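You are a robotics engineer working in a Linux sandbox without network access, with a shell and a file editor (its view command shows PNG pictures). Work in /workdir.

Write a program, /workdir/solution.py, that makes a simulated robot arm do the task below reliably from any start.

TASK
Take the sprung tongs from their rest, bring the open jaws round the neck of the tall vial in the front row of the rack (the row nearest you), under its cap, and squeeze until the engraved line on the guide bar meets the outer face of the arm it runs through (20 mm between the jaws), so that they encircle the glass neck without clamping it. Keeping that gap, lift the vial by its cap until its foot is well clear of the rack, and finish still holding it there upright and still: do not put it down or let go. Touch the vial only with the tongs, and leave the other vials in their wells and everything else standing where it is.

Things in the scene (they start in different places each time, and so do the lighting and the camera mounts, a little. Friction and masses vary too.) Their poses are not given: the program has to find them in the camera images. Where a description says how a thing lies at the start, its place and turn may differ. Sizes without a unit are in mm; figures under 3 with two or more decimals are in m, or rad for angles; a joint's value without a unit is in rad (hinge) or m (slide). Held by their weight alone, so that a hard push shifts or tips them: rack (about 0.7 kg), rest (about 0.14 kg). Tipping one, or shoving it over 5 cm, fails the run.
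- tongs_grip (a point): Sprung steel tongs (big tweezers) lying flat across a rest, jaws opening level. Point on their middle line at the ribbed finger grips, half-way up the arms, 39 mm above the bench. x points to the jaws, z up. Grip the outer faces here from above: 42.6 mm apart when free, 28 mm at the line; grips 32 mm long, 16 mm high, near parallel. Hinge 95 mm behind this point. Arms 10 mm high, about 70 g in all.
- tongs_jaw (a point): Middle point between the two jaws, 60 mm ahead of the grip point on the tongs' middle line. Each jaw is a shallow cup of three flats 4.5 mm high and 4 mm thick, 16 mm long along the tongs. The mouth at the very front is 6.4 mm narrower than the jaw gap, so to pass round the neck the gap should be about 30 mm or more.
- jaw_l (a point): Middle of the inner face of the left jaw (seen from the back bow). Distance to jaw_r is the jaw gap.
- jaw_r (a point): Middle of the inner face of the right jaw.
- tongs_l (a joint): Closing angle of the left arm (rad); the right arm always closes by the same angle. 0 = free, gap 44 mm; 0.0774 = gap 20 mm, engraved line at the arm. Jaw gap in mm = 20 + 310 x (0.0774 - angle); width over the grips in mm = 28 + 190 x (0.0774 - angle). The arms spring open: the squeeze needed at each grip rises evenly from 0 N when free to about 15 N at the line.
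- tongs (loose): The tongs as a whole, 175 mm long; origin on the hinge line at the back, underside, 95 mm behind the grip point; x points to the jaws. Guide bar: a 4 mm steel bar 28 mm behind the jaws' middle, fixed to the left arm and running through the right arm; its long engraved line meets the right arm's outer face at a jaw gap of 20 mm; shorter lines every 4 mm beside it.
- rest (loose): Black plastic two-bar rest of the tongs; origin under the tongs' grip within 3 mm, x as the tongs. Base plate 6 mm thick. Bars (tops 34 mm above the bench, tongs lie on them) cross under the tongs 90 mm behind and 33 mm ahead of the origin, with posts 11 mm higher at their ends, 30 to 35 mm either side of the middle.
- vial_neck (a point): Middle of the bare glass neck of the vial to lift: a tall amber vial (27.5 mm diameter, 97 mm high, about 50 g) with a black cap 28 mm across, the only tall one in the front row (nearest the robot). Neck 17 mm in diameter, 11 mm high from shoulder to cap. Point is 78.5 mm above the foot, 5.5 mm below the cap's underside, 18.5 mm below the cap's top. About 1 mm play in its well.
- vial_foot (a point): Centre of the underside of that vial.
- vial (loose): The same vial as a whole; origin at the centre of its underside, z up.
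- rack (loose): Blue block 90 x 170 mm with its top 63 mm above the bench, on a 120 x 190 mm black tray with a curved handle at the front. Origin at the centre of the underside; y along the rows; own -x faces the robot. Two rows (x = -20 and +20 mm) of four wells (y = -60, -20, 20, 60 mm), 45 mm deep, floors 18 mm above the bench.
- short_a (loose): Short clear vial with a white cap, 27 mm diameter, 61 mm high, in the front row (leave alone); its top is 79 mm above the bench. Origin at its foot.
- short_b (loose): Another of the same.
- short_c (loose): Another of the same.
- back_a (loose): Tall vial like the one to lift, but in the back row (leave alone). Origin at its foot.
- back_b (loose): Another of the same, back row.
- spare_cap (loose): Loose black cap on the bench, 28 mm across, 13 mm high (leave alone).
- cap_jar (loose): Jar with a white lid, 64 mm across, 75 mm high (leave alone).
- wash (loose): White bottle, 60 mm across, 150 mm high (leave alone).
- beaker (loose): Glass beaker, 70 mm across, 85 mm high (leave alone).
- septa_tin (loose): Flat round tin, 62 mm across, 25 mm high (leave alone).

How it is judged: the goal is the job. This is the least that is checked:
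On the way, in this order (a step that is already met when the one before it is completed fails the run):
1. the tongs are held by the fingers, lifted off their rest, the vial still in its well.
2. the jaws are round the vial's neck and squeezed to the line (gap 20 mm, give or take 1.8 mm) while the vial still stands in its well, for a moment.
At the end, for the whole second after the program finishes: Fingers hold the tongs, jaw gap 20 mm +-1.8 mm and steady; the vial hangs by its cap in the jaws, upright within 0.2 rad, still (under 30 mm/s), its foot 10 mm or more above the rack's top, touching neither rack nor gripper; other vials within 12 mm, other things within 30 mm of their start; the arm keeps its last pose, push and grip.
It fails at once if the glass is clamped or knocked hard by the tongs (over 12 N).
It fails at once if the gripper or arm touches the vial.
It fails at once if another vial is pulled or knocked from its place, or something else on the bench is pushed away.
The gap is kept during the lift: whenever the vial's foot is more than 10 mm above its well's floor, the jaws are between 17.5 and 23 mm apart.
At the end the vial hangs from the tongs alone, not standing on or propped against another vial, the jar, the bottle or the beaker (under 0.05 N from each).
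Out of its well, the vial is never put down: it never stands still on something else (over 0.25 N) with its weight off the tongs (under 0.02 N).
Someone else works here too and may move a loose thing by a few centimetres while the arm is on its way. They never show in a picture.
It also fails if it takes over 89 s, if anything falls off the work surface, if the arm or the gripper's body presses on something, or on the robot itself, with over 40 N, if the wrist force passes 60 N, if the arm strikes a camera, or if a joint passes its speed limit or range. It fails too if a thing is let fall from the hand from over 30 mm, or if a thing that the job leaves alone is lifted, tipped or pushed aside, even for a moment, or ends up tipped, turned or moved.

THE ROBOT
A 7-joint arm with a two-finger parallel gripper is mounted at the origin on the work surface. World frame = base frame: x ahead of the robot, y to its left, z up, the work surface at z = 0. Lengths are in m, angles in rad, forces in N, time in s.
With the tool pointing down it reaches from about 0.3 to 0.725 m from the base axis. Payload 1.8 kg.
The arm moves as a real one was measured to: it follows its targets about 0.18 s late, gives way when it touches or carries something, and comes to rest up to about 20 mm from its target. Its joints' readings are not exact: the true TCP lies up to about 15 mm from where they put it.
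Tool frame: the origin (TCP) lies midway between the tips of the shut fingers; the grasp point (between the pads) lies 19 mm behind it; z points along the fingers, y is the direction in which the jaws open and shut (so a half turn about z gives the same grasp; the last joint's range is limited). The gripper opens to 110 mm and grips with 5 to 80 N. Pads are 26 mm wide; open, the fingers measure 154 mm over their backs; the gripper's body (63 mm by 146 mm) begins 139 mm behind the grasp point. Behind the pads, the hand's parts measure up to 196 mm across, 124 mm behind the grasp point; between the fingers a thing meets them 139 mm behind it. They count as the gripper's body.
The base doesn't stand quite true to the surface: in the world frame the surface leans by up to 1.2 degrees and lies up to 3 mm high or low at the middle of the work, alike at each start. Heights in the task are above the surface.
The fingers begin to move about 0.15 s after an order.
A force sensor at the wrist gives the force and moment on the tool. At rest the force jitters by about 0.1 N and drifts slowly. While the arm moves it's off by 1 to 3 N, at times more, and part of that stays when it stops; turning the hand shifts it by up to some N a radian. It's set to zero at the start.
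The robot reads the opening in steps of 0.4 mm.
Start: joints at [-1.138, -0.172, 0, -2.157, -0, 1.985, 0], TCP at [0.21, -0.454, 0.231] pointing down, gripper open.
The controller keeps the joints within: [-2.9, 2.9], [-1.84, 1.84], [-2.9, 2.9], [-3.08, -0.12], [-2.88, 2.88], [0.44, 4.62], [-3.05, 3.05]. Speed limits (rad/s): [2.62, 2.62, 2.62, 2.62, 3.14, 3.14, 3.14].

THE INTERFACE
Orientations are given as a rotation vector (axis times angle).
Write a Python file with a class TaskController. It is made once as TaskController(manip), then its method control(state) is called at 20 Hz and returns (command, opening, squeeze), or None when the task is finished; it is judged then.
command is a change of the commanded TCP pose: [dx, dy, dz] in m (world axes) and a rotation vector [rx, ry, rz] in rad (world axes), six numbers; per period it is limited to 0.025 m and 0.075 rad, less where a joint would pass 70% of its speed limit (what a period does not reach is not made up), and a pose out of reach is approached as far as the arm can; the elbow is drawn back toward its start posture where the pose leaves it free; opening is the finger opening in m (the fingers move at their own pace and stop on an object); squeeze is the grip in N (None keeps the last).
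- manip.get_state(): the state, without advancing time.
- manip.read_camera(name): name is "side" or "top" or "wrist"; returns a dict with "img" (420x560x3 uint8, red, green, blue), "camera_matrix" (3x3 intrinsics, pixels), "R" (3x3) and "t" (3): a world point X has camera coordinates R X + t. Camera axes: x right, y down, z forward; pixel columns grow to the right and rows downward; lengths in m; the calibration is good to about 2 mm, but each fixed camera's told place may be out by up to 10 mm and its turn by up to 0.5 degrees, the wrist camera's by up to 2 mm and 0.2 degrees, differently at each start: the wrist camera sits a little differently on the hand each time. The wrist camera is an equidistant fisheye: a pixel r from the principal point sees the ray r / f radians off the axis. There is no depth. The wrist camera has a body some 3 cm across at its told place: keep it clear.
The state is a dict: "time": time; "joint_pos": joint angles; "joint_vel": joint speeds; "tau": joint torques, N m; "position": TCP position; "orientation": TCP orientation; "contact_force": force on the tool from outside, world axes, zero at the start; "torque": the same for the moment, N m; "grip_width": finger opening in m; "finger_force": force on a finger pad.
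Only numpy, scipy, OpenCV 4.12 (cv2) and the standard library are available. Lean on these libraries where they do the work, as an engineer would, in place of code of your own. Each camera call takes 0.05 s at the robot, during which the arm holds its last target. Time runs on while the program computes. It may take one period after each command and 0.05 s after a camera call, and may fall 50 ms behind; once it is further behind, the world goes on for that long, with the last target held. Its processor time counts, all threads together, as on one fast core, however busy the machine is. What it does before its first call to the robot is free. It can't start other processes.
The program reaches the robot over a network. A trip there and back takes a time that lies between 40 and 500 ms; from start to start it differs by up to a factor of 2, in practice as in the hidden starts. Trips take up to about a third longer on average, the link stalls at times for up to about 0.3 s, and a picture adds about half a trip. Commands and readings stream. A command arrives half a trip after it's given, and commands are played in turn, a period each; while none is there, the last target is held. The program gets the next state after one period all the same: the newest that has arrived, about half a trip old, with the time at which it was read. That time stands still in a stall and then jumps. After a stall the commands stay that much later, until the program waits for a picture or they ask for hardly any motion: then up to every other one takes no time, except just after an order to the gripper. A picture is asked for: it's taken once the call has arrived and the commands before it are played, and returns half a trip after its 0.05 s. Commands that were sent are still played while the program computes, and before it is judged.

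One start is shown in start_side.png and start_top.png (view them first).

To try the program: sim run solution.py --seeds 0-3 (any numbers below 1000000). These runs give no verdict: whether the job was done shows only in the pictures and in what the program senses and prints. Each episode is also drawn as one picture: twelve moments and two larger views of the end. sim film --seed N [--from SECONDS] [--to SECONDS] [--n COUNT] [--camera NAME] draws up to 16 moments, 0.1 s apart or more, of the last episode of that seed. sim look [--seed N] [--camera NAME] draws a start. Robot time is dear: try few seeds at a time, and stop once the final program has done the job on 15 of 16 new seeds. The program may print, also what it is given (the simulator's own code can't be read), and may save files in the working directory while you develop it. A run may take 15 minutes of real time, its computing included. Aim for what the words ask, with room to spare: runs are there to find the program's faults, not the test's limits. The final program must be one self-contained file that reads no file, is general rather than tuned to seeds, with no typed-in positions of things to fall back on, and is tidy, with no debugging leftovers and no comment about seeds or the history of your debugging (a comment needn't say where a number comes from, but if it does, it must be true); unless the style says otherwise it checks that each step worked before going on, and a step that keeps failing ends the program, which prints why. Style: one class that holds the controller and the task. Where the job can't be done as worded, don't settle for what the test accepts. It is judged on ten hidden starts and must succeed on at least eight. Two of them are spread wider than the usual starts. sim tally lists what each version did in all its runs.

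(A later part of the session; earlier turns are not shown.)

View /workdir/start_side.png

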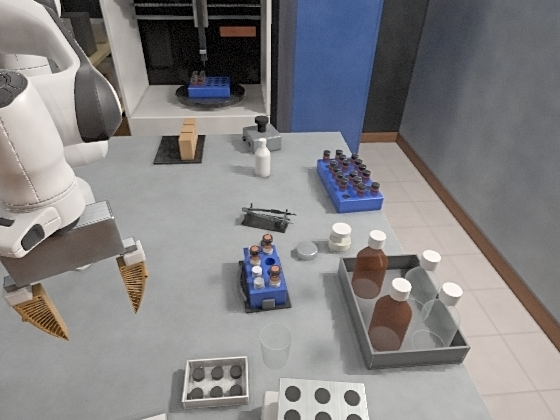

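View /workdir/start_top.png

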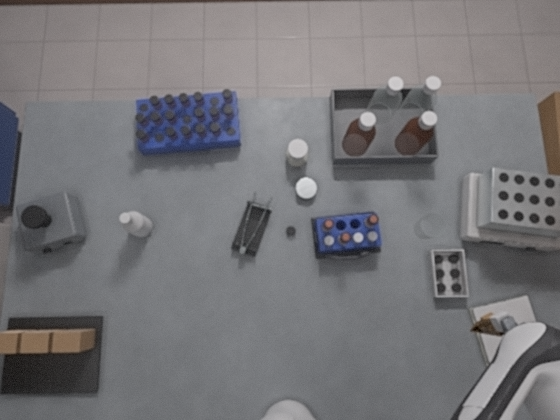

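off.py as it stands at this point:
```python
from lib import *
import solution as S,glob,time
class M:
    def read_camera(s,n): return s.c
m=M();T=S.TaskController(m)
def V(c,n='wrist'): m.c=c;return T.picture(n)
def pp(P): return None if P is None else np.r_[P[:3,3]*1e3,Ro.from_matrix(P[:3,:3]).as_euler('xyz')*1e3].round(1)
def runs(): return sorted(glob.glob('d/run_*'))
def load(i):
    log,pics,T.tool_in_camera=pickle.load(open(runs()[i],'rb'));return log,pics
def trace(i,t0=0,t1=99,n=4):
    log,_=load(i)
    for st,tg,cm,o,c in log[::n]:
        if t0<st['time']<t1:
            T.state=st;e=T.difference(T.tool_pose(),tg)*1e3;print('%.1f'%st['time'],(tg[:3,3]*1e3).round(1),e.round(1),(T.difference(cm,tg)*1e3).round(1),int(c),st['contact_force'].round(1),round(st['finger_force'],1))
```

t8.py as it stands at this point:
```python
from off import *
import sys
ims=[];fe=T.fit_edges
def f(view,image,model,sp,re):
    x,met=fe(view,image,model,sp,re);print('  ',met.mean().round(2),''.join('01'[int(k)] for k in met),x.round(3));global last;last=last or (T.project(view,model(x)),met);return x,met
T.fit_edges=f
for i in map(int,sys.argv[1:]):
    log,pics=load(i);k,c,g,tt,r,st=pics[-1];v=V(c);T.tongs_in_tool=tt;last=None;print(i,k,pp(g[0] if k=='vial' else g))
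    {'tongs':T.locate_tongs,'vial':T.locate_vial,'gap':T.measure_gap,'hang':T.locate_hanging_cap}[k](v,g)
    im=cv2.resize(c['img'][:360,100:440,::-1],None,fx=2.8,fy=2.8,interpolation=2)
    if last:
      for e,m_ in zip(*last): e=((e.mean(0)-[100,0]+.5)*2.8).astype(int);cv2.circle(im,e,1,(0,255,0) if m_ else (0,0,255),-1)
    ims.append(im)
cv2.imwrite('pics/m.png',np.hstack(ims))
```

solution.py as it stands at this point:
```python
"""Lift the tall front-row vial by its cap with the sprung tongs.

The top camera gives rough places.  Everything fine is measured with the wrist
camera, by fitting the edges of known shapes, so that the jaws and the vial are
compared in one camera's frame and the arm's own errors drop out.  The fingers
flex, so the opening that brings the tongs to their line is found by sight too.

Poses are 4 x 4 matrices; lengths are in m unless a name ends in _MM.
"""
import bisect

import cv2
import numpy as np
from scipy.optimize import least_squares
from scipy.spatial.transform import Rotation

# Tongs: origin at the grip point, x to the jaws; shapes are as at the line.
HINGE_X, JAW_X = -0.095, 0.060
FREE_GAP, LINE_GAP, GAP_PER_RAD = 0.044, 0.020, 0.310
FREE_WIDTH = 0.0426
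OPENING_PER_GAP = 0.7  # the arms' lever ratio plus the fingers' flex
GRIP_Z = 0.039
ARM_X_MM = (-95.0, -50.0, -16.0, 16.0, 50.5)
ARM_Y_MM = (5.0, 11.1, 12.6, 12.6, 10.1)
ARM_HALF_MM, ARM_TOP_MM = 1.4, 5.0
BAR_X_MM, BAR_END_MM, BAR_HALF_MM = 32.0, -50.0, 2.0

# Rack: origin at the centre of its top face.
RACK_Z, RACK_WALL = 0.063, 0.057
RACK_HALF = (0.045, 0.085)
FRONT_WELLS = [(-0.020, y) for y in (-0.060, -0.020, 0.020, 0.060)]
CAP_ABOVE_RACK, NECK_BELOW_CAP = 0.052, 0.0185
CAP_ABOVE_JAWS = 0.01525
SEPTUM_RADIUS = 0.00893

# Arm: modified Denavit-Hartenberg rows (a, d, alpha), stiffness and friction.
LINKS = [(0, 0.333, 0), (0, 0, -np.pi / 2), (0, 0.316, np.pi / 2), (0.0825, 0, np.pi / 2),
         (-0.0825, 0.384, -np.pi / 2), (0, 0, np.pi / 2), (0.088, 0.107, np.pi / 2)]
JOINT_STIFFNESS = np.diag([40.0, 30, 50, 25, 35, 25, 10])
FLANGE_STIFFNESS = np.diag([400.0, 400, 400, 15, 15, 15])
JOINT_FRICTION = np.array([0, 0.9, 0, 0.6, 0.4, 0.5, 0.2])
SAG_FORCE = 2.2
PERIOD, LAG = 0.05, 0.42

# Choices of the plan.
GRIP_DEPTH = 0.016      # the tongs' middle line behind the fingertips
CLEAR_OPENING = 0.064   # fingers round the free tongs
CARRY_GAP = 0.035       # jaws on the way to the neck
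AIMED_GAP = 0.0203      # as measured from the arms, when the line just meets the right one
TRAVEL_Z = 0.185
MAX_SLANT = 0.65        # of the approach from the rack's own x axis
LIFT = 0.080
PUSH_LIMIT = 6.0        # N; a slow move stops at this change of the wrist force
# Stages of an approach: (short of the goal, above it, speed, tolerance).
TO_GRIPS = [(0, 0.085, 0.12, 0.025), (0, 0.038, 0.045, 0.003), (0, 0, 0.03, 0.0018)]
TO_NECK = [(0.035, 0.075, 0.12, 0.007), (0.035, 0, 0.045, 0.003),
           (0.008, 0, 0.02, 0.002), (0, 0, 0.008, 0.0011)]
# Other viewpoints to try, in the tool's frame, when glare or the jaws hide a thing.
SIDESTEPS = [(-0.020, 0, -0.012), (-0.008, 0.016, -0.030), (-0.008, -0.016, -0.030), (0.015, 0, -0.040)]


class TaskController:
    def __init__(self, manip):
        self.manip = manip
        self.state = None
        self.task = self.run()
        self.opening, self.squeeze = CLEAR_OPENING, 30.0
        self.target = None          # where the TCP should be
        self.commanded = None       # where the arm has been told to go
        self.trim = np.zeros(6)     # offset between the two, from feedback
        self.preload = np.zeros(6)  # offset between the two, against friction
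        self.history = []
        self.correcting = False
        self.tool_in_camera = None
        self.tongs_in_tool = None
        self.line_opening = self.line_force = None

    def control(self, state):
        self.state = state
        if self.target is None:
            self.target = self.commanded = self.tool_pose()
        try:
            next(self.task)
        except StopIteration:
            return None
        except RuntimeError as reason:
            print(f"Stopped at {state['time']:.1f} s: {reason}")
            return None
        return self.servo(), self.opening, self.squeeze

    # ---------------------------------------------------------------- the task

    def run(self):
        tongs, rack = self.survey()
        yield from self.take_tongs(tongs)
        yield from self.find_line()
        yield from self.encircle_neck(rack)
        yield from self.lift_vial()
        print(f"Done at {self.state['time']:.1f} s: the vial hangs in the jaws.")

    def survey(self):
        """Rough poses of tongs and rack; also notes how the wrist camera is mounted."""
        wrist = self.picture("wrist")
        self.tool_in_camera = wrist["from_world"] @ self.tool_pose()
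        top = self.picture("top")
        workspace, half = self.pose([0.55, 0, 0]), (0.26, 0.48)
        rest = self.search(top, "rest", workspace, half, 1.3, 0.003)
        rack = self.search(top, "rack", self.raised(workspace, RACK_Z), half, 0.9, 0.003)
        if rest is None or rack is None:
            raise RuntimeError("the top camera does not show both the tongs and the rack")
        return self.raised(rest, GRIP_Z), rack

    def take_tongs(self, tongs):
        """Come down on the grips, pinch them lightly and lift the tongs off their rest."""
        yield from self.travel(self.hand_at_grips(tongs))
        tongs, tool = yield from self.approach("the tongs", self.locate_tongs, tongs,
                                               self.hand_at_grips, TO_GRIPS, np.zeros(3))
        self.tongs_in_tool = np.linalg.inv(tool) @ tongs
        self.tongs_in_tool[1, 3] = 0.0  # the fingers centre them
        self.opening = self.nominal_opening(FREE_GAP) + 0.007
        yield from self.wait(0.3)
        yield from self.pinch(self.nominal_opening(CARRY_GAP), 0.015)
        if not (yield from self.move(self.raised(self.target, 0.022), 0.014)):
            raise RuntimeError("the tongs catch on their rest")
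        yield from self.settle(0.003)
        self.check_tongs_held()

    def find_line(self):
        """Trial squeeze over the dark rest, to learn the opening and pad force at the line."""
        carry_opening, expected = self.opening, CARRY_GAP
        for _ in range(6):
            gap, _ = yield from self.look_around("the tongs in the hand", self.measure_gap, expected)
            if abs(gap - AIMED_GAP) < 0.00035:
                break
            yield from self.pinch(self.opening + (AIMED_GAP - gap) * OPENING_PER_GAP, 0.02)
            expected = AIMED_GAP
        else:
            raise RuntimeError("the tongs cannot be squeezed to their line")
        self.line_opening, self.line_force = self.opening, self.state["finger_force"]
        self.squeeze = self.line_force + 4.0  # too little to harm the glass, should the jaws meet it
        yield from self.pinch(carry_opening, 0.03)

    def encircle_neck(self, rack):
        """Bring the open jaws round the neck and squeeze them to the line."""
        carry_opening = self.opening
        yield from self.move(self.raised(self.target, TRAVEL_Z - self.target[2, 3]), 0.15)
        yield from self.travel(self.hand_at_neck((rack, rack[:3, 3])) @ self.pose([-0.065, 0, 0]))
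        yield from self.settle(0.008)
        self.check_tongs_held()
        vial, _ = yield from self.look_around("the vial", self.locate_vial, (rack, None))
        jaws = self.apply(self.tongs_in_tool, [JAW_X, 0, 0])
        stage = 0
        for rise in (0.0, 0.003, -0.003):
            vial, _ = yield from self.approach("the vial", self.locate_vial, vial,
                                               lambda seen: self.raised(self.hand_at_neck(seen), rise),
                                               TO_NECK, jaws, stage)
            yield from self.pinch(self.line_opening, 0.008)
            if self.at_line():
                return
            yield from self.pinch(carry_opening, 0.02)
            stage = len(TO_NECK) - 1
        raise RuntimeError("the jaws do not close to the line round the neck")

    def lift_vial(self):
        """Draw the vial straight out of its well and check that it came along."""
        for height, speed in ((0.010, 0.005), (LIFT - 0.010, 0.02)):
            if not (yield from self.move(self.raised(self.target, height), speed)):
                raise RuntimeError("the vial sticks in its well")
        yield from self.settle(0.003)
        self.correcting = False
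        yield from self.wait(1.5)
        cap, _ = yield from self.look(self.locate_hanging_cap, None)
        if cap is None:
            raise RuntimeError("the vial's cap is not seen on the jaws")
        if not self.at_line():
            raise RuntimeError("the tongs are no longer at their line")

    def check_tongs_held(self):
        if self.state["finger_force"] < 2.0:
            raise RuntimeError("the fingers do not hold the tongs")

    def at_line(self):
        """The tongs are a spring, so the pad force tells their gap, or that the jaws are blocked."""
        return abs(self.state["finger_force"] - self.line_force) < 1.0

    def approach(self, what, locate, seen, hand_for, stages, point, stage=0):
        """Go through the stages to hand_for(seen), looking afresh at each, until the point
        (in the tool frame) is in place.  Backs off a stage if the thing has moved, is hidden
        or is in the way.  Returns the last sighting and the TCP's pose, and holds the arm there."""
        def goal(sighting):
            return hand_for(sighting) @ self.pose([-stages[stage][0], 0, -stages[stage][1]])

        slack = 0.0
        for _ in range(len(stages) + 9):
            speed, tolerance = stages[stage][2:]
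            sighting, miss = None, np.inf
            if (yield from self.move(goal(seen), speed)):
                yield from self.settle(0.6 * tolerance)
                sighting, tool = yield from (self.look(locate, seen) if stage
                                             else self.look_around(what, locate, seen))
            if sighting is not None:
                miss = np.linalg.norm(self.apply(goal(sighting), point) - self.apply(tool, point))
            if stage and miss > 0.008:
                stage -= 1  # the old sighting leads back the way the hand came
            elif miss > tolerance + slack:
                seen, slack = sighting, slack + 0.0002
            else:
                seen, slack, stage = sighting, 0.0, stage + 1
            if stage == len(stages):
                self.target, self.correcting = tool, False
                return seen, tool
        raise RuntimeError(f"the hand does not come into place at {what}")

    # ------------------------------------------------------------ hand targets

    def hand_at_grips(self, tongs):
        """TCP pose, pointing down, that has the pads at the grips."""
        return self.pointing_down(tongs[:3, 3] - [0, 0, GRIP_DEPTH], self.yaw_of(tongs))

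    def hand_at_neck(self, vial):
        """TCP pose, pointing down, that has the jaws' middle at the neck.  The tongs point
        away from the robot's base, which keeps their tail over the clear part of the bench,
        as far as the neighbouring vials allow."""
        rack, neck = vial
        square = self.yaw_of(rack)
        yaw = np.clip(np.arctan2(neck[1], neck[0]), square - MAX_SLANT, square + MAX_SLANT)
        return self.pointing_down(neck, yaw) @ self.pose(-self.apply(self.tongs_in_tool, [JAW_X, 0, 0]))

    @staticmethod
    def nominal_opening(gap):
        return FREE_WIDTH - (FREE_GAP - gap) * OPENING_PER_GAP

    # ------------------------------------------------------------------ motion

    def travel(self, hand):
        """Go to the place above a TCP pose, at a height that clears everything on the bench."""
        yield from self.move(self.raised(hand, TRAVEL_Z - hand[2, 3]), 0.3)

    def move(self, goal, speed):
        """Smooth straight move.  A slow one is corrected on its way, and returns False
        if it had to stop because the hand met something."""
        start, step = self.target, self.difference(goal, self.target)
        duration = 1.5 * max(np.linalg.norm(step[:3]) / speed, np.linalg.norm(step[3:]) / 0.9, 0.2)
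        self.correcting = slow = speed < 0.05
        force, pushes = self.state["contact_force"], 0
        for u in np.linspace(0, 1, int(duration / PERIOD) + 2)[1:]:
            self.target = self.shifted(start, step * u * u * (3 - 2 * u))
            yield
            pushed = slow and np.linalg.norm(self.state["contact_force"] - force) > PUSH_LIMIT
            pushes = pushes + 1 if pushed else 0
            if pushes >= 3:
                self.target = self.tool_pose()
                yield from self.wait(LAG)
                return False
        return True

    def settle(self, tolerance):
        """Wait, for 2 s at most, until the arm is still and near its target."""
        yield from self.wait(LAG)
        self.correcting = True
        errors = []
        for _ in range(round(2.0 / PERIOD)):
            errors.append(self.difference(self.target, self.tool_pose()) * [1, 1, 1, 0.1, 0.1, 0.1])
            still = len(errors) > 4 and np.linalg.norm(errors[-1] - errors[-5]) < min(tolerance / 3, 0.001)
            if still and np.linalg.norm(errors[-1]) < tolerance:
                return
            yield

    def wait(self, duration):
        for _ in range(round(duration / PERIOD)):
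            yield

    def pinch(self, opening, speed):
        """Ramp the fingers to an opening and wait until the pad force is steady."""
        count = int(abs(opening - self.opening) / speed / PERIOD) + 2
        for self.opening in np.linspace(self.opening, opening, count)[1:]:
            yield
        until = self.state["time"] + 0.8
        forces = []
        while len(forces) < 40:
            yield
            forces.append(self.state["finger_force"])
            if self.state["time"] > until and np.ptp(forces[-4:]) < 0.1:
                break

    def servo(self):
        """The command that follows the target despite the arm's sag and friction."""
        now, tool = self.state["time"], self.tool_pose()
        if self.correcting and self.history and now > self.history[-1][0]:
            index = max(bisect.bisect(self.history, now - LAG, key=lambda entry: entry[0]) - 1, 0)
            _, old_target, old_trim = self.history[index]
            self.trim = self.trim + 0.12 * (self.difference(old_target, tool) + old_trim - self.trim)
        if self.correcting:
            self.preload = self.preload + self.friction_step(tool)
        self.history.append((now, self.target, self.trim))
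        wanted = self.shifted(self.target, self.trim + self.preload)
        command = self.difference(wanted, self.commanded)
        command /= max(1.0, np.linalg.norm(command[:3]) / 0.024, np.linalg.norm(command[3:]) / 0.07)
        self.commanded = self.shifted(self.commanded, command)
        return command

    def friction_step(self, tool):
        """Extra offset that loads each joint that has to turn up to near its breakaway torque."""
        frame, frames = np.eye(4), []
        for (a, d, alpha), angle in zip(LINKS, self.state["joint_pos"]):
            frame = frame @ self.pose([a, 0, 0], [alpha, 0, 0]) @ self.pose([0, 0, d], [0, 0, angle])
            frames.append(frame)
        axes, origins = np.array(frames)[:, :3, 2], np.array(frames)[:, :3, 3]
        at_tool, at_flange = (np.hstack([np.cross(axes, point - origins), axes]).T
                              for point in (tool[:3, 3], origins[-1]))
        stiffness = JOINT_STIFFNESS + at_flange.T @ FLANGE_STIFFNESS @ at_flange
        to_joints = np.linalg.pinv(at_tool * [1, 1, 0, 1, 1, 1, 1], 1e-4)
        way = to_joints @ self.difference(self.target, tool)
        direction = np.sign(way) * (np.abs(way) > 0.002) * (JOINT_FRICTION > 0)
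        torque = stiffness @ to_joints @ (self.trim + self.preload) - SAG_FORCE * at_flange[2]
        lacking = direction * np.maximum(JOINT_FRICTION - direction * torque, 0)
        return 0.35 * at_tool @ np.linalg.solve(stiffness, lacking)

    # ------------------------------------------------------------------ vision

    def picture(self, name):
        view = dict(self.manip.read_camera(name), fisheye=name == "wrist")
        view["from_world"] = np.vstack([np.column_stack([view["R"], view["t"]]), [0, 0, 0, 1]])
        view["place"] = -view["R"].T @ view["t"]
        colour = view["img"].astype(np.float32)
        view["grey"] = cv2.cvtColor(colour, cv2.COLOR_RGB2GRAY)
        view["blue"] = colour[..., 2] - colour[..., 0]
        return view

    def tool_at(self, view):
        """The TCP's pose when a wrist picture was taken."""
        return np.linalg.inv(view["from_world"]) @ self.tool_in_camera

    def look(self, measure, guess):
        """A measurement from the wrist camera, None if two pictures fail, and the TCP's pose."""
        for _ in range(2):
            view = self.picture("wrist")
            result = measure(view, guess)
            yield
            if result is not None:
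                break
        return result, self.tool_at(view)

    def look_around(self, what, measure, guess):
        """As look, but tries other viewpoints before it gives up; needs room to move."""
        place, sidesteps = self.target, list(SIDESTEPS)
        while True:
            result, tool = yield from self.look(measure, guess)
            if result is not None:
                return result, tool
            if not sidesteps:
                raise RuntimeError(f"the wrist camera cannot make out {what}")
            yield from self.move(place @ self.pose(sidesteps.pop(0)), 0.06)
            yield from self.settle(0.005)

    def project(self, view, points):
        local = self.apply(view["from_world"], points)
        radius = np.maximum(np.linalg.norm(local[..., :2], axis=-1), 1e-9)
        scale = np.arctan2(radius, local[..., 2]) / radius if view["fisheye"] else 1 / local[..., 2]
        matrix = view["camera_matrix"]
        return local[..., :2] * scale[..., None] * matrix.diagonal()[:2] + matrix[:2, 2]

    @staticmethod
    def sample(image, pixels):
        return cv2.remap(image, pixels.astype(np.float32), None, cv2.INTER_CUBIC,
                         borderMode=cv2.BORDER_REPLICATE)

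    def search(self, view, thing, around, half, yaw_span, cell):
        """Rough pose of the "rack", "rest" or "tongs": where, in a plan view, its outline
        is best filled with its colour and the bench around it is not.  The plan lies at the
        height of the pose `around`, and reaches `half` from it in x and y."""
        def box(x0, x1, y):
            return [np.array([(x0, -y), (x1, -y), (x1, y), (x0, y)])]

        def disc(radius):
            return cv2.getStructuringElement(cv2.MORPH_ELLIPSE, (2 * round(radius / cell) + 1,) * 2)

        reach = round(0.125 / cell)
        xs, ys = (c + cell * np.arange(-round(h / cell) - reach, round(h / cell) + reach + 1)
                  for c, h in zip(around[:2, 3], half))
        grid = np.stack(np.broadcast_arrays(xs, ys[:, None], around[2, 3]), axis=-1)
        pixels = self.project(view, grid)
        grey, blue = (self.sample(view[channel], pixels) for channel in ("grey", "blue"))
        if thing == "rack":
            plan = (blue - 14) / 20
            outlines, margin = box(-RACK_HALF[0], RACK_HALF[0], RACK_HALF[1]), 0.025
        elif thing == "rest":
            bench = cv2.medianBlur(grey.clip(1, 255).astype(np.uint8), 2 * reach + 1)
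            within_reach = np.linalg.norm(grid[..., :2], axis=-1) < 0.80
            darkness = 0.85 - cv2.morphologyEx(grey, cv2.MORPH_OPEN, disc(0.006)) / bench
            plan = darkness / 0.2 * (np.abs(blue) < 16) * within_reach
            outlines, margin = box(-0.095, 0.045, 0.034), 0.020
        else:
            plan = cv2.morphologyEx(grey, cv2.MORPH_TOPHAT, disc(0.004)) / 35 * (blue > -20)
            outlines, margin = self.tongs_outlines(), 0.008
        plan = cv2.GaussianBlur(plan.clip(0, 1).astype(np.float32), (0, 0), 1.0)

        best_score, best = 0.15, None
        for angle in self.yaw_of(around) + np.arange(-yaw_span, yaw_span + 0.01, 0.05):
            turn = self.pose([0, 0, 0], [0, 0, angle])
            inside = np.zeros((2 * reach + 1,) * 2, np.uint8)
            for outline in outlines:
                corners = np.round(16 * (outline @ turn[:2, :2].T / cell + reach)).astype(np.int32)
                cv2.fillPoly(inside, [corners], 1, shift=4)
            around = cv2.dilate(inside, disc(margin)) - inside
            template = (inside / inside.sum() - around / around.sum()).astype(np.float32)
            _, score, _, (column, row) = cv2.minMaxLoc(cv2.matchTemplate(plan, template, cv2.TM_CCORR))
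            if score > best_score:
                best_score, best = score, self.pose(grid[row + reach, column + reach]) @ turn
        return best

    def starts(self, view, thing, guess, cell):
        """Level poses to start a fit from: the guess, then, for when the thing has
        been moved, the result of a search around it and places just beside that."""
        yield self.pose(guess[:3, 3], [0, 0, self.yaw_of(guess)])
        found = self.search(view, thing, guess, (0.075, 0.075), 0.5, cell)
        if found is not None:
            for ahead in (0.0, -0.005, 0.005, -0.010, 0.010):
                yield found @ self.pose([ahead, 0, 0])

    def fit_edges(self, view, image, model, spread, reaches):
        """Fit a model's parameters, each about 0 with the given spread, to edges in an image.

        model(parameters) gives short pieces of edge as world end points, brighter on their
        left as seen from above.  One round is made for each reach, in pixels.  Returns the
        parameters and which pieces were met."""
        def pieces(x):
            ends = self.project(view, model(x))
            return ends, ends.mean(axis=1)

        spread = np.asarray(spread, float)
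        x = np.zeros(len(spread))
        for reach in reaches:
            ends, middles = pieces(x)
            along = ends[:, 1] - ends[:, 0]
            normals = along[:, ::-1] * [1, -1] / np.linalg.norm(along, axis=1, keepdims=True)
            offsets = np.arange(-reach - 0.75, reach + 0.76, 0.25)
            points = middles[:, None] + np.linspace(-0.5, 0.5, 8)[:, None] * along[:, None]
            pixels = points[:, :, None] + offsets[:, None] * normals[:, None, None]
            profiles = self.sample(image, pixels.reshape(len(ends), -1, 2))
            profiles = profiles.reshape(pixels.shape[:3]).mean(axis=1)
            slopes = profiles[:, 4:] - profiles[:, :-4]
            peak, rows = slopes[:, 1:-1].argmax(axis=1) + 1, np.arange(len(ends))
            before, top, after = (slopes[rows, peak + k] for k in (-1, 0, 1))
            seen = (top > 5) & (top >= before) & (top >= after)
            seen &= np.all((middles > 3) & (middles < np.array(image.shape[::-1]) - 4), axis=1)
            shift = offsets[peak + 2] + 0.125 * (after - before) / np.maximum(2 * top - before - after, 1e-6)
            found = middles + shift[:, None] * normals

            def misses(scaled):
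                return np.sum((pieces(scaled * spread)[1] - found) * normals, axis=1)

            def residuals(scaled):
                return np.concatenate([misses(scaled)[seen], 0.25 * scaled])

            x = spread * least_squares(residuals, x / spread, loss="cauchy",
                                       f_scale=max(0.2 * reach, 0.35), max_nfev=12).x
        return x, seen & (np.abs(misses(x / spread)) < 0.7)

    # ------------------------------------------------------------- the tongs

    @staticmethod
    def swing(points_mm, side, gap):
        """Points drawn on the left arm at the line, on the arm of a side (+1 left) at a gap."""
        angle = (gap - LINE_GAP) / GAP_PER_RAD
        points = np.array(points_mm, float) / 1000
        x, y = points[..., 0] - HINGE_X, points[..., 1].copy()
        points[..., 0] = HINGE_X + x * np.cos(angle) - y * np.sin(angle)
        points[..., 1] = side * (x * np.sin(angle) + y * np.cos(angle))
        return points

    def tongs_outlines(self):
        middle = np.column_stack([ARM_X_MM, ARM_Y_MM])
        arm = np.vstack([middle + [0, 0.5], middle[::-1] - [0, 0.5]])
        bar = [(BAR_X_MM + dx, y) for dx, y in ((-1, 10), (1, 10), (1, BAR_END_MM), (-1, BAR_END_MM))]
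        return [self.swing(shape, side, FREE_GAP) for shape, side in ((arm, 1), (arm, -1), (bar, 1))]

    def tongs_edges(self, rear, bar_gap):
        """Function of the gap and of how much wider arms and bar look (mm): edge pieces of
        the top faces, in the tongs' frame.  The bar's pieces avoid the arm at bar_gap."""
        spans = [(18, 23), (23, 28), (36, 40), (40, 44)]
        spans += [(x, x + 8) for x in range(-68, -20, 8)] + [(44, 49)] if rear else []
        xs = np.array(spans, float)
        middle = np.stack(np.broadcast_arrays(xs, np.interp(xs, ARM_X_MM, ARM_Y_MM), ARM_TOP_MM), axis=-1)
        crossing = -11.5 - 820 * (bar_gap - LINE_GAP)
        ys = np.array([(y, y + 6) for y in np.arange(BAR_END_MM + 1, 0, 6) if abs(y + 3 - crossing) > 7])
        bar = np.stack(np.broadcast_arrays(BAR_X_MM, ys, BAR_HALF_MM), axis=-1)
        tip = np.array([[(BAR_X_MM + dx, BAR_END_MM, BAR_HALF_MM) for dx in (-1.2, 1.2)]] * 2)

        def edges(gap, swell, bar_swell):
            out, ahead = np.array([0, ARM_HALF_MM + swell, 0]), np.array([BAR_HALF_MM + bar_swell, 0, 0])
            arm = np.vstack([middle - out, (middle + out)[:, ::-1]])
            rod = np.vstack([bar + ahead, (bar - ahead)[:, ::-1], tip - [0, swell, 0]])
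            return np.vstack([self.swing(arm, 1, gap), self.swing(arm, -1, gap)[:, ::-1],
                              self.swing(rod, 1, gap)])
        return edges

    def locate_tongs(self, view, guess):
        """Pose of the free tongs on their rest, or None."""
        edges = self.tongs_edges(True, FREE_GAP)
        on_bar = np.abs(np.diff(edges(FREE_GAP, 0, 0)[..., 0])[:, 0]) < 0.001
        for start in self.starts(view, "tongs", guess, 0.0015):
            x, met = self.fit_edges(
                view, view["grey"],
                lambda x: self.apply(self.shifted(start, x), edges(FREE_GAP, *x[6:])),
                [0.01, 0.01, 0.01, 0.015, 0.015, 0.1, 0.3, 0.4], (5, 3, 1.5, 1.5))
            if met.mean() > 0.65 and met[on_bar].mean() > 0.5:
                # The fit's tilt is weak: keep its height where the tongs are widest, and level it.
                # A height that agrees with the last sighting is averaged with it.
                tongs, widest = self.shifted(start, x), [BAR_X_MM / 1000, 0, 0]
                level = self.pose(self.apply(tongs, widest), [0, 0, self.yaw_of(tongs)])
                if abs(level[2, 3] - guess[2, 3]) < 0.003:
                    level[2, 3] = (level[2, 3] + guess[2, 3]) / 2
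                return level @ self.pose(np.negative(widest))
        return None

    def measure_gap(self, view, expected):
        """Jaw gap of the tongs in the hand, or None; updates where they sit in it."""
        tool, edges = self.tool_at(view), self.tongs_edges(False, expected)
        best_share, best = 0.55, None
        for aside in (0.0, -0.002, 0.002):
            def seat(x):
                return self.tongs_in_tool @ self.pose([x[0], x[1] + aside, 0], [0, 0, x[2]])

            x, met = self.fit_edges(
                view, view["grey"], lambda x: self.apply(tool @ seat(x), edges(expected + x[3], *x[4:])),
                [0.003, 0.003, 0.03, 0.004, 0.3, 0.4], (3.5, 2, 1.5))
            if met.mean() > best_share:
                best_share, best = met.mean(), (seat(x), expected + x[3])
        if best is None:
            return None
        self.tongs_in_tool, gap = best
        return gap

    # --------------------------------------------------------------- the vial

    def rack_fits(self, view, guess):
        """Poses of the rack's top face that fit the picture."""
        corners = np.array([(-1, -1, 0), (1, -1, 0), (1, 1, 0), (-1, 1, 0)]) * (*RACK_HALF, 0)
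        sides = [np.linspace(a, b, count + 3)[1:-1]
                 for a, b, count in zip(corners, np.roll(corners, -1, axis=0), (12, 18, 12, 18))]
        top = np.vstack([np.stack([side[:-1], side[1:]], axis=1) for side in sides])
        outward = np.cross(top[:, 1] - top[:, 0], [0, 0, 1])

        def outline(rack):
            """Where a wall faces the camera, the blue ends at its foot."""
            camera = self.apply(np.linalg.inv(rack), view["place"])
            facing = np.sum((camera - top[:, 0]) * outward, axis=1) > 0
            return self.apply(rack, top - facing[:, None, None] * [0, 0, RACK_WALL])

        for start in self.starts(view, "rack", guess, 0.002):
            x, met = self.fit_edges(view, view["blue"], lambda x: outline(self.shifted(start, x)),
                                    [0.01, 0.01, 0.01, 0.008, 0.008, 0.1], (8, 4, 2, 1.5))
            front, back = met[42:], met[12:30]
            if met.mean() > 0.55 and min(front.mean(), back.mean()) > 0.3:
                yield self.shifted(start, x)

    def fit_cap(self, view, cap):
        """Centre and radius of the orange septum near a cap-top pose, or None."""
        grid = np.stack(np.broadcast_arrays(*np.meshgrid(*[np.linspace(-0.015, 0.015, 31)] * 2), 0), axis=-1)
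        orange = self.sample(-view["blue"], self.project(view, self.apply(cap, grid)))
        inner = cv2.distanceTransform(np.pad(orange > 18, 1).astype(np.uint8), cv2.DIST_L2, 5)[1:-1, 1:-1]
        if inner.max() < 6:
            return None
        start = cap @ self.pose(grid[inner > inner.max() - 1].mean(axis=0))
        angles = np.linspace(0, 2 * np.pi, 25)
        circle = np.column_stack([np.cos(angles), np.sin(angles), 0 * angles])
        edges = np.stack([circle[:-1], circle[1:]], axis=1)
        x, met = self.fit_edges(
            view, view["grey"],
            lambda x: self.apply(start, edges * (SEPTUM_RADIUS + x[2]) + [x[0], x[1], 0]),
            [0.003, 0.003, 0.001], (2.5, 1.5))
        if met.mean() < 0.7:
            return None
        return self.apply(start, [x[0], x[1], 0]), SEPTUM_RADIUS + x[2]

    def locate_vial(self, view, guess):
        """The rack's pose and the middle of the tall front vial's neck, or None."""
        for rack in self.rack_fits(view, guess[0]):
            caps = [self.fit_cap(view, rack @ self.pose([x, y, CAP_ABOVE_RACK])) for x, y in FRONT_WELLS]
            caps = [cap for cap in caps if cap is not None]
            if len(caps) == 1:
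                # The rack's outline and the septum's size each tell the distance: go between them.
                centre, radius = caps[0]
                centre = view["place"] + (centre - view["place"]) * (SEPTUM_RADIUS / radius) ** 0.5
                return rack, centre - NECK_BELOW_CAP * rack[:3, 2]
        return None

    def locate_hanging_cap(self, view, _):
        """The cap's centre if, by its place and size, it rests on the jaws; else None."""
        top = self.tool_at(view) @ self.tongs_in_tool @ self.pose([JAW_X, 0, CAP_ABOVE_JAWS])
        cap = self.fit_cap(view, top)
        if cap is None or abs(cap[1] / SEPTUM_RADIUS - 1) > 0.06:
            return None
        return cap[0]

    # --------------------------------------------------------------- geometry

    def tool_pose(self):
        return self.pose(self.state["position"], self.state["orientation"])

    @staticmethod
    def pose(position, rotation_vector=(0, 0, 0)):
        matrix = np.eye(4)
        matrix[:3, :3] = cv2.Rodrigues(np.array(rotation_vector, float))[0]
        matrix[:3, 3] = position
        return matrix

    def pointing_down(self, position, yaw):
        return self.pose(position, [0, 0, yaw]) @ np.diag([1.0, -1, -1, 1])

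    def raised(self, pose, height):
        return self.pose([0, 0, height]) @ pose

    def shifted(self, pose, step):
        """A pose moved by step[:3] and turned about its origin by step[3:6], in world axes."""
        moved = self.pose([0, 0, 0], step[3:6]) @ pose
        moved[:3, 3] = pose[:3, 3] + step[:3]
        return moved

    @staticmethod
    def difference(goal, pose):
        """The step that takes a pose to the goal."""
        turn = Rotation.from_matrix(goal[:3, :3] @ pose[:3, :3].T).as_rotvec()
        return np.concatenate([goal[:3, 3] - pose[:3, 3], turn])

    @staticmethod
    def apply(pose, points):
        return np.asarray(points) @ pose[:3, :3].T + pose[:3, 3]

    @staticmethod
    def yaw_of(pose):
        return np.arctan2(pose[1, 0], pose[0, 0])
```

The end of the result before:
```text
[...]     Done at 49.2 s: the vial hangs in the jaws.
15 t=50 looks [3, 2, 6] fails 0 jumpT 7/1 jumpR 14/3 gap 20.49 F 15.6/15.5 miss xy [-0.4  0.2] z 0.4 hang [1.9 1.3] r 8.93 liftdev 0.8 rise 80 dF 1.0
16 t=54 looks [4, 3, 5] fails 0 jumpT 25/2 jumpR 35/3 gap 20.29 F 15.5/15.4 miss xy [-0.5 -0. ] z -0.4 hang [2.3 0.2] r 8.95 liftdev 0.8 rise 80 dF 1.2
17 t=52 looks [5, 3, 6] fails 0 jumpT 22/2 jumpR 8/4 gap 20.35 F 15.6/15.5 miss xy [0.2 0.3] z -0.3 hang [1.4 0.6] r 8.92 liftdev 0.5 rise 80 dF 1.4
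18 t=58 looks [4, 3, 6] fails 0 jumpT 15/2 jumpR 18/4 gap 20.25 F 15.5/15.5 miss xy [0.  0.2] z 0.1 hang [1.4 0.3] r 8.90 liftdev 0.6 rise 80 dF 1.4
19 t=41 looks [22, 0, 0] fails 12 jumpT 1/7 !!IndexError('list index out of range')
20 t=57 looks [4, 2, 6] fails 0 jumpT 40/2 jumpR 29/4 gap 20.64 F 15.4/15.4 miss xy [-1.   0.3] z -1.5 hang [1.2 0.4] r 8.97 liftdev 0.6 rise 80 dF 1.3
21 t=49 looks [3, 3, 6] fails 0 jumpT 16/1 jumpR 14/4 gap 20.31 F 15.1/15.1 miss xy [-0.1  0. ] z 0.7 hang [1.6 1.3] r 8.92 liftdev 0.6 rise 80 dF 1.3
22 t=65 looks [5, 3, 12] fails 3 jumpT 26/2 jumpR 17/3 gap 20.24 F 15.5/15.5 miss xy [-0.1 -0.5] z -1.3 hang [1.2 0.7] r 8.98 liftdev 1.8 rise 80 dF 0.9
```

```bash
cd /workdir; sed -n '/seed 111: ran/,/seed 113: ran/p' b2.txt | cut -c1-170; sed -i 's/k,c,g,tt,r,st=pics\[-1\]/k,c,g,tt,r,st=[p for p in pics[2:] if p[4] is None][0]/' t8.py; python3 t8.py 19 22
```

View /workdir/pics/m.png

```text
seed 111: ran (42.66 s, 3.73 s of it while the program computed)
  peaks (forces smoothed over 0.04 s; joint_speed as a share of its limit): {'wrist_N': 0.93, 'joint_speed': 0.15}
  printed:
    5.3 tongs (([ 527. , -197.7,   10.4,    0. ,    0. ,  604.4]), ([ -0.9,   2.7,  97.4,  -5.1, -14.9]), 0.67)
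    6.9 tongs (([ 524.8, -196.2,   -1.4,    0. ,    0. ,  612.2]), ([  0. ,  -0.7,  83.3,  -3. , -14.2]), 0.7)
    9.9 tongs (([ 528.8, -195.5,   30.2,    0. ,    0. ,  614.7]), ([ 3.7,  1.2, -9.7,  1.2, -1.9]), 0.68)
    11.7 tongs None
    12.3 tongs None
    14.8 tongs None
    15.6 tongs (([ 526.9, -194.3,   -1.6,    0. ,    0. ,  616.4]), ([22.5,  0.3, 81.5,  0.6, -3.3]), 0.68)
    17.2 tongs (([ 527.9, -195.4,   20.5,    0. ,    0. ,  581.4]), ([ 4.6,  1.9, 50.5, -7.4, 42.6]), 0.68)
    19.8 tongs (([ 530.4, -196.2,   40.6,    0. ,    0. ,  637.2]), ([  0.6,   2.6,   2.3,  -2.7, -56.7]), 0.72)
    21.6 tongs (([ 526. , -196.9,    4. ,    0. ,    0. ,  604.2]), ([ -4.1,  -0.5,  87.1, -10.9, -22.9]), 0.68)
    24.8 tongs None
    25.4 tongs None
    27.4 tongs None
    28.1 tongs None
    30.6 tongs None
    31.2 tongs None
    33.2 tongs (([ 527.4, -196.5,   12.3,    0. ,    0. ,  620.7]), ([ 10.4, -16.7,  92.5, -11.8, -15.7]), 0.72)
    34.7 tongs (([ 526.3, -196.7,   13.1,    0. ,    0. ,  603.4]), ([ 0.7, -3.2, 69.7,  6. , 25.8]), 0.68)
    37.3 tongs None
    38.0 tongs None
    39.9 tongs None
    40.6 tongs (([ 532.9, -198.6,   47.2,    0. ,    0. ,  615. ]), ([  2. ,   4. ,  35.1,  -3.2, -11.8]), 0.97)
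    Stopped at 41.1 s: the hand does not come into place at the tongs
seed 112: ran (66.83 s, 0.8 s of it while the program computed)
  peaks (forces smoothed over 0.04 s; joint_speed as a share of its limit): {'wrist_N': 1.42, 'joint_speed': 0.14}
  printed:
    4.0 tongs (([ 531. , -320.1,   47.4,    0. ,    0. , -517. ]), ([ 25.1,  15.4,  58.8,  10.9, -79.2]), 0.97)
    6.2 tongs (([ 530.2, -321. ,   47.5,    0. ,    0. , -518.8]), ([-2.7, -0.5, 68.5, -1.4,  2.9]), 0.97)
    8.7 tongs (([ 530.1, -319.4,   47.6,    0. ,    0. , -518.3]), ([-1.2, -2.3, 23. , -0.3,  0.1]), 0.97)
    11.6 tongs (([ 530. , -318. ,   47.2,    0. ,    0. , -515.7]), ([ -1.1,  -1.2, -14.9,  -0.2,  -2.8]), 0.95)
    12.9 tongs (([ 530.1, -317.9,   47. ,    0. ,    0. , -515. ]), ([ -0.2,  -0.2, -16. ,   0.1,  -0.9]), 0.95)
    18.3 gap 34.88 open 36.30 F 5.64 seat [ -0.9   0.7 -16.    0.1   1.9] [0.94, 0.94, 0.75]
    20.0 gap 20.66 open 26.10 F 15.26 seat [ -1.7   0.6 -16.    0.1   4.9] [0.88, 0.88, 0.88]
    21.3 gap 20.24 open 25.84 F 15.53 seat [ -1.5   0.5 -16.    0.1   8.3] [0.94, 0.94, 0.94]
    28.3 vial (([ 631.9,  261. ,   72.6,    0.7,  -15.6, -276.2]), ([628.74, 324.61, 105.63]), ([155.07,  50.36, -93.3 ]), 8.919, [0.77, 1.0])
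    31.1 vial (([ 632.7,  262. ,   72.9,   -0.1,  -36.1, -274.8]), ([630.01, 325.1 , 105.63]), ([ 94.03,   2.52, -74.33]), 8.927, [0.87, 1.0])
    34.6 vial (([ 630.4,  263.4,   72.1,    7.4,  -17.7, -270.8]), ([627.27, 326.77, 105.4 ]), ([93.05,  3.65, -0.42]), 8.904, [0.73, 1.0])
    35.9 vial (([ 630.5,  263.6,   71.9,    1.2,   -9.7, -272. ]), ([627.12, 326.79, 105.25]), ([94.02,  0.9 ,  0.67]), 8.928, [0.78, 1.0])
    38.9 vial (([ 631. ,  262.6,   71.5,   -0.2,  -14. , -275.5]), ([627.5 , 326.  , 104.66]), ([67.79, -0.98, -0.34]), 8.926, [0.8, 1.0])
    41.4 vial None
    41.9 vial None
    43.9 vial (([ 630.9,  262.6,   72.1,   11.5,   -5.1, -271.2]), ([627.4 , 326.18, 105.3 ]), ([68.14,  0.28,  0.64]), 8.846, [0.78, 1.0])
    46.6 vial None
    47.1 vial (([ 633.5,  261.5,   71.7,   50. ,  182.3, -253.5]), ([624.74, 327.24, 109.41]), ([57.71,  1.82,  4.14]), 8.538, [0.63, 1.0])
    49.4 vial (([ 631.2,  262.3,   71.6,    7.7,   -6.4, -271.9]), ([627.23, 326.27, 105.27]), ([62.13, -1.73, -3.95]), 8.919, [0.7, 1.0])
    52.1 vial (([ 631.4,  262.3,   72.3,   16.5,   27. , -272.2]), ([627.13, 326.17, 106.13]), ([59.68, -0.07,  0.87]), 8.808, [0.63, 1.0])
    65.0 hang (([61.22,  0.67, 15.25]), 8.98)
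    Done at 65.4 s: the vial hangs in the jaws.
seed 113: ran (50.67 s, 0.2 s of it while the program computed)
19 tongs [ 524.8 -196.2   -1.4    0.     0.   612.2]
   0.6 111101111111111011111100000111100000000000000111111011111100 [ 0.     0.001  0.008 -0.001  0.018 -0.006  0.069  0.38 ]
   0.57 000000000000000111100011110111111111101111110011111001111100 [ 0.001  0.     0.01   0.001 -0.013 -0.034 -0.116  0.362]
   0.57 000000000000000111100011110111111111101111110011111001111100 [ 0.005  0.004  0.01   0.001 -0.014 -0.034 -0.115  0.361]
   0.55 000000000000000111100011110111101111101111110011111001111100 [-0.001 -0.002  0.011 -0.008  0.003 -0.033 -0.105 -1.338]
   0.5 000000000000011011100011101111111111101111110011111000000000 [ 0.003  0.002  0.001  0.006 -0.009 -0.041 -0.134 -0.106]
   0.5 000000000001000111000011110111101111101111110001100001111100 [-0.001 -0.002  0.018 -0.011  0.004 -0.029 -0.114  0.123]
22 vial [ 631.   262.6   71.5   -0.2  -14.  -275.5]
   0.63 011100001010111111111111111111111111111101011100001000000000 [ 0.002 -0.001  0.     0.088  0.097  0.018]
   0.55 010000000010111111111111110111111111111100011100000100000000 [-0.    -0.001 -0.     0.091  0.094 -0.031]
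   0.63 111111100000111111111111111101111111111001011100010000000000 [ 0.003 -0.001  0.     0.005 -0.001 -0.047]
   0.57 001100001010111111111111111101111111101100011100000100000000 [-0.005 -0.     0.001  0.094  0.145 -0.027]
   0.65 111111100000111111111111111101111111111101011100010000000000 [ 0.008 -0.002  0.     0.004  0.001 -0.047]
   0.3 111111000000000000000000000000111111111110000000000000000100 [-0.003 -0.    -0.     0.     0.001 -0.043]
```

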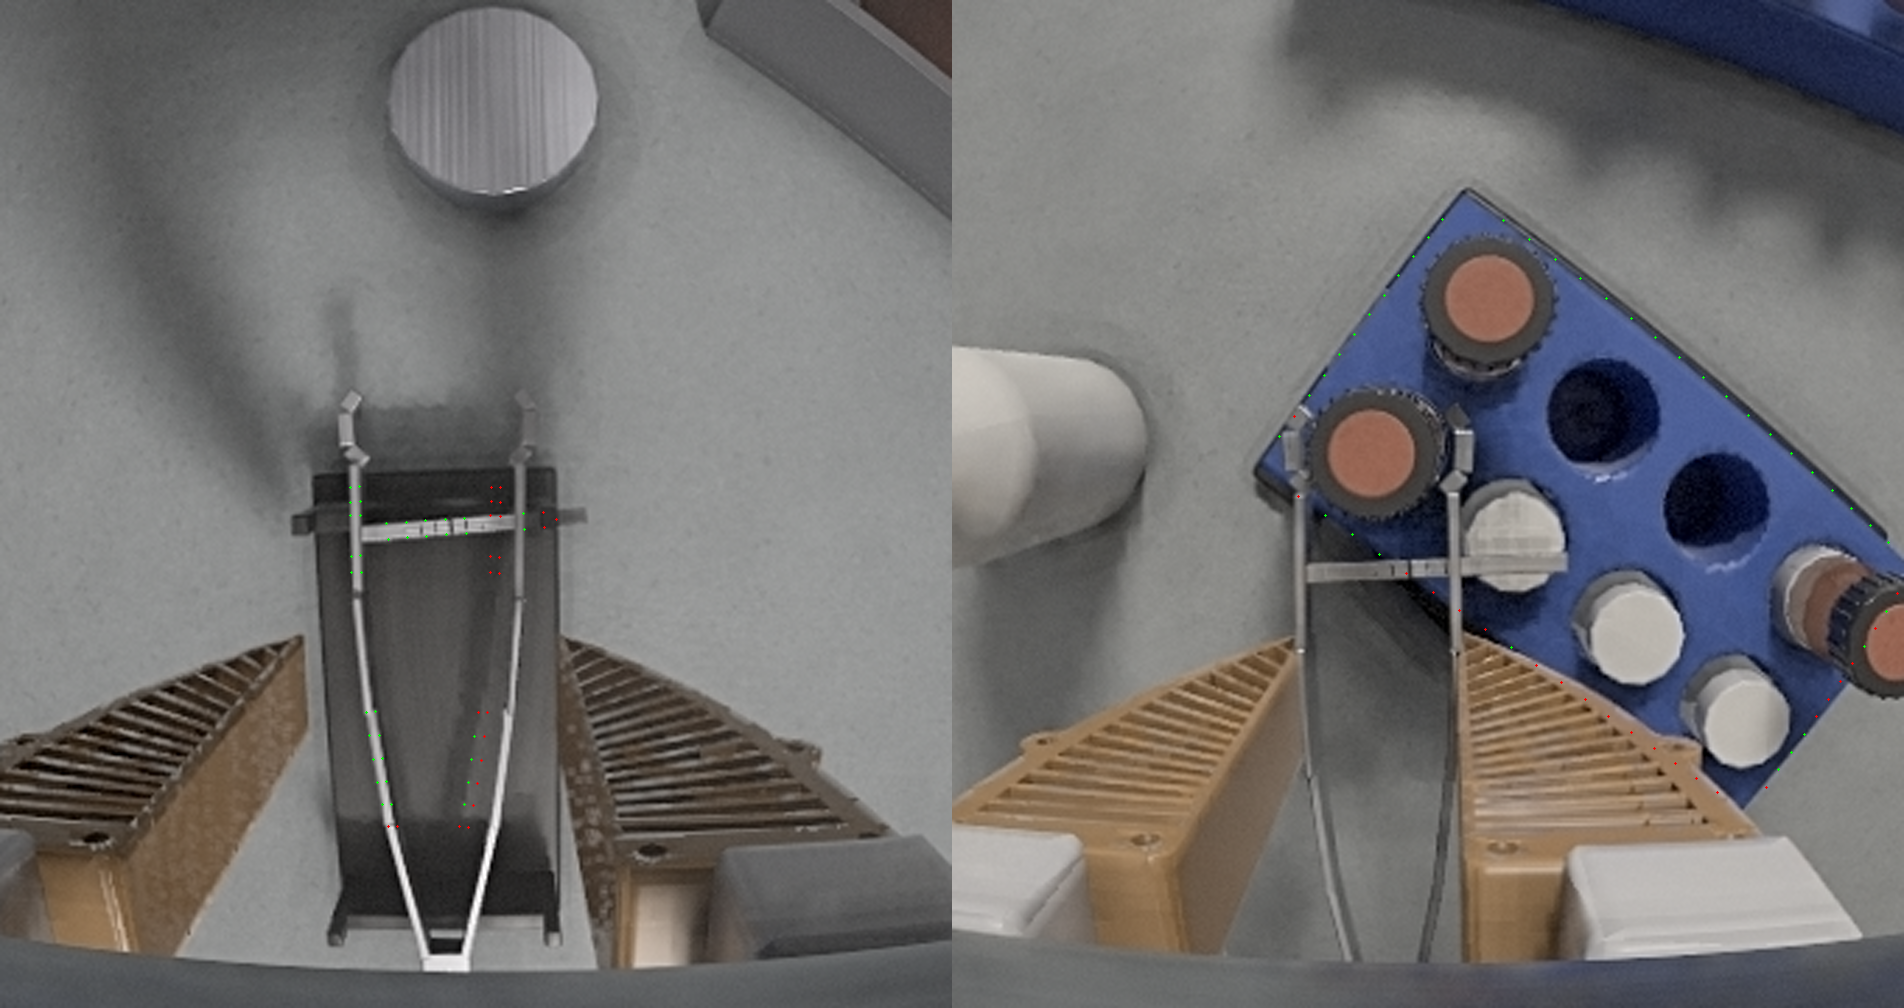

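```bash
cd /workdir; python3 - <<'E'
s=open('solution.py').read()
def rep(a,b):
    global s
    assert a in s,a;s=s.replace(a,b)
def between(a,b,new):
    global s
    i=s.index(a);j=s.index(b,i);s=s[:i]+new+s[j:]
rep('''            seen = (top > 5) & (top >= before) & (top >= after)
''','''            seen = (top > max(4, 0.15 * np.percentile(top, 75))) & (top >= before) & (top >= after)
            seen &= profiles.min(axis=1) > -22  # in the blue image, orange is a finger or a vial
''')
between('            def residuals(scaled)','        return x, seen','''            def residuals(scaled):
                """Cauchy loss on the edges, plain squares on the parameters."""
                width = max(0.2 * reach, 0.35)
                miss = misses(scaled)[seen] / width
                return np.concatenate([width * np.sign(miss) * np.sqrt(np.log1p(miss ** 2)), 0.25 * scaled])

            x = spread * least_squares(residuals, x / spread, xtol=1e-3, ftol=1e-3, max_nfev=15).x
''')
between('    def locate_tongs','    def measure_gap','''    def locate_tongs(self, view, guess):
        """Pose of the free tongs on their rest, or None."""
        edges = self.tongs_edges(True, FREE_GAP)
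        ends = edges(FREE_GAP, 0, 0)
        on_bar = np.abs(ends[:, 1, 0] - ends[:, 0, 0]) < 0.001
        parts = [on_bar, ~on_bar & (ends[:, 0, 1] > 0), ~on_bar & (ends[:, 0, 1] < 0)]
        best_share, best = 0.5, None
        for start in self.starts(view, "tongs", guess, 0.0015):
            x, met = self.fit_edges(
                view, view["grey"], lambda x: self.apply(self.shifted(start, x), edges(FREE_GAP, *x[6:])),
                [0.01, 0.01, 0.005, 0.015, 0.015, 0.1, 0.15, 0.25], (5, 3, 1.5, 1.5))
            tongs, share = self.shifted(start, x), min(met[part].mean() for part in parts)
            if share > best_share and abs(tongs[2, 3] - GRIP_Z) < HEIGHT_DOUBT:
                best_share, best = share, tongs
            if best_share > 0.75:
                break
        if best is None:
            return None
        # The fit's tilt is weak: keep its height where the tongs are widest, and level it.
        widest = np.array([BAR_X_MM / 1000, 0, 0])
        level = self.pose(self.apply(best, widest), [0, 0, self.yaw_of(best)]) @ self.pose(-widest)
        if abs(level[2, 3] - guess[2, 3]) < 0.003:
            level[2, 3] = (level[2, 3] + guess[2, 3]) / 2
        return level

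''')
rep("PERIOD, LAG = 0.05, 0.42\n","PERIOD, LAG = 0.05, 0.42\nHEIGHT_DOUBT = 0.025    # the most that the arm's readings and the bench's lean can explain\n")
rep("0.004, 0.3, 0.4], (3.5","0.004, 0.15, 0.25], (3.5")
between('''            x, met = self.fit_edges(view, view["blue"]''','    def fit_cap','''            x, met = self.fit_edges(view, view["blue"], lambda x: outline(self.shifted(start, x)),
                                    [0.01, 0.01, 0.005, 0.006, 0.006, 0.1], (8, 4, 2, 1.5))
            rack = self.shifted(start, x)
            sides_met = sum(side.mean() > 0.25 for side in np.split(met, np.cumsum(counts)[:-1]))
            if met.mean() > 0.45 and sides_met >= 3 and abs(rack[2, 3] - RACK_Z) < HEIGHT_DOUBT:
                yield rack

''')
rep("        sides = [np.linspace","        counts = (12, 18, 12, 18)\n        sides = [np.linspace");rep("axis=0), (12, 18, 12, 18))]","axis=0), counts)]")
rep("            if len(caps) == 1:","            if len(caps) == 1 and abs(caps[0][1] / SEPTUM_RADIUS - 1) < 0.03:")
open('solution.py','w').write(s)
E
cat > t9.py <<'E'
from off import *
import sys
rng=np.random.default_rng(int(sys.argv[1]));from concurrent.futures import ProcessPoolExecutor as PE
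def one(i):
    cv2.setNumThreads(1);rng=np.random.default_rng(i+100*int(sys.argv[1]));log,pics=load(i);out=[];tz=[];nz=[];gp=[];tm=0;g0=pics[2][2]
    for j,(k,c,g,tt,r,st) in enumerate(pics):
        v=V(c);T.tongs_in_tool=tt;t0=time.process_time()
        if k=='tongs':
            o=T.locate_tongs(v,g0);tz.append(None if o is None else round(float(o[2,3]*1e3),1));g0=g0 if o is None else o;P=o
        elif k=='vial':
            o=T.locate_vial(v,g if isinstance(g,tuple) else (g,0));nz.append(None if o is None else round(float(o[1][2]*1e3),1));P=o and o[0]
        elif k=='gap' and not isinstance(g,tuple):
            o=T.measure_gap(v,g);gp.append(o and round(float(o-r)*1e3,2));continue
        else: continue
        tm=max(tm,time.process_time()-t0)
        if o is None: continue
        for t in range(2):
            a=rng.uniform(0,6.3);d=rng.uniform(.004,.055);step=np.r_[d*np.cos(a),d*np.sin(a),rng.normal()*.003,0,0,rng.normal()*.1]
            if t==0: step[:2]=d*P[:2,int(k=='vial')]*rng.choice([-.4,.4]);step[5]=0
            if k=='tongs': q=T.locate_tongs(v,T.shifted(P,step));e=None if q is None else q[:3,3]-o[:3,3]
            else: q=T.locate_vial(v,(T.shifted(P,step),0));e=None if q is None else q[1]-o[1]
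            if e is None or np.linalg.norm(e)>.002: out.append('    %s'%((j,k,(step*1e3).round(),None if e is None else (e*1e3).round(1)),))
    return '\n'.join(['%d %.2fs %s %s %s'%(i,tm,tz,nz,gp)]+out)
with PE(4) as p:
    for r in p.map(one,range(int(sys.argv[2]),len(runs()))): print(r)
E
OMP_NUM_THREADS=1 OPENBLAS_NUM_THREADS=1 python3 t9.py 0 0
```

```text
0 0.12s [45.8, 45.7, 45.5, 45.6] [102.8, 103.1, 103.4, 103.8] []
1 0.08s [46.4, 45.8, 45.6] [106.4, 105.9, 105.7, 105.3] []
2 0.12s [47.7, 47.3, 46.9] [109.3, 107.2, 106.9, 106.1] []
3 0.11s [46.5, 46.1, 46.1] [103.2, 106.4, 105.4, 105.9, 105.1, 105.6] [0.02, -0.02, -0.01]
4 0.03s [48.9, 48.4, 48.0, 47.9] [109.2, 105.9, 106.3, 105.6, 105.9, 105.7] [-0.01, -0.02, 0.0]
5 0.10s [46.1, 45.8, 45.3, 44.8, 44.7] [104.4, 103.8, 103.8, 103.7, 103.1, 103.0] [0.01, 0.07, -0.01]
6 0.24s [48.1, 48.5, 47.7, 47.9, 47.3, 47.4] [105.6, 105.7, 105.5, 105.6, 105.7, 105.8, 105.6] [-0.0, -0.02, -0.01]
7 0.12s [47.7, 47.9, 48.3, 48.4] [] []
8 0.21s [46.3, 46.4, 45.6, 45.2, 44.8, 45.3] [None, None, None, None] [-0.04, -0.06, -0.05]
9 0.03s [49.0, 48.1, 47.2, 47.1, 46.7] [108.4, 106.4, 106.0, 106.1, 106.4, 106.0] [-0.02, 0.0]
10 0.12s [46.9, 46.9, 46.9, 46.9] [106.5, 107.0, 105.9, 105.9, 105.3, 105.1] [0.02, -0.01]
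11 0.23s [46.8, 47.3, 47.0, 46.4, 46.3] [107.0, 105.3, 105.2, 105.5, 105.1, 105.1] [-0.04, 0.03, 0.01]
12 0.23s [None, 47.9, 47.7, 47.4, 47.1] [107.7, 105.2, 105.3, 105.5, 105.3, 105.6] [-0.01, -0.01, -0.03]
13 0.13s [46.3, 46.4, 46.2] [105.1, 106.9, 105.9, 105.7, 105.3, 105.3] [0.02, 0.0, -0.05]
14 0.09s [46.8, 46.2, 45.9] [103.4, 104.3, 104.0, 104.0, 103.1, 103.1] [0.03, -0.03, -0.02]
15 0.08s [46.8, 46.4, 46.1] [104.2, 104.6, 104.0, 104.0, 103.4, 103.4] [0.0, 0.01]
16 0.11s [47.7, 47.9, 47.4, 46.9] [106.0, 104.3, 104.0, 103.9, 103.8] [0.04, 0.01, 0.02]
17 0.21s [46.3, 46.3, 45.9, 45.2, 45.1] [105.8, 105.1, 104.5, 104.7, 104.5, 104.1] [-0.0, 0.0, 0.01]
18 0.11s [46.2, 46.3, 45.9, 45.6] [106.1, 104.7, 105.0, 105.0, 104.9, 104.9] [0.01, 0.01, 0.01]
19 0.22s [47.6, 47.8, 47.2, 47.0, 47.3, 47.3, 47.3, 47.3, 47.1, 47.6, 46.9, 46.6, 46.8, 46.9, 47.2, 47.1, 46.8, 47.1, 46.7, 46.6, 46.9, 47.3] [] []
20 0.11s [46.9, 47.0, 46.7, 46.2] [107.5, 107.1, 107.0, 107.1, 106.9, 106.9] [-0.0, -0.0]
21 0.10s [47.4, 47.1, 46.9] [107.3, 105.3, 105.6, 105.8, 104.9, 105.2] [0.04, 0.02, 0.02]
22 0.11s [47.3, 47.5, 47.6, 47.2, 47.0] [105.3, 106.2, 105.6, 105.3, 104.7, 105.0, 105.1, 105.3, 104.8, 105.2, 105.4, 105.3] [-0.01, -0.0, 0.01]
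```

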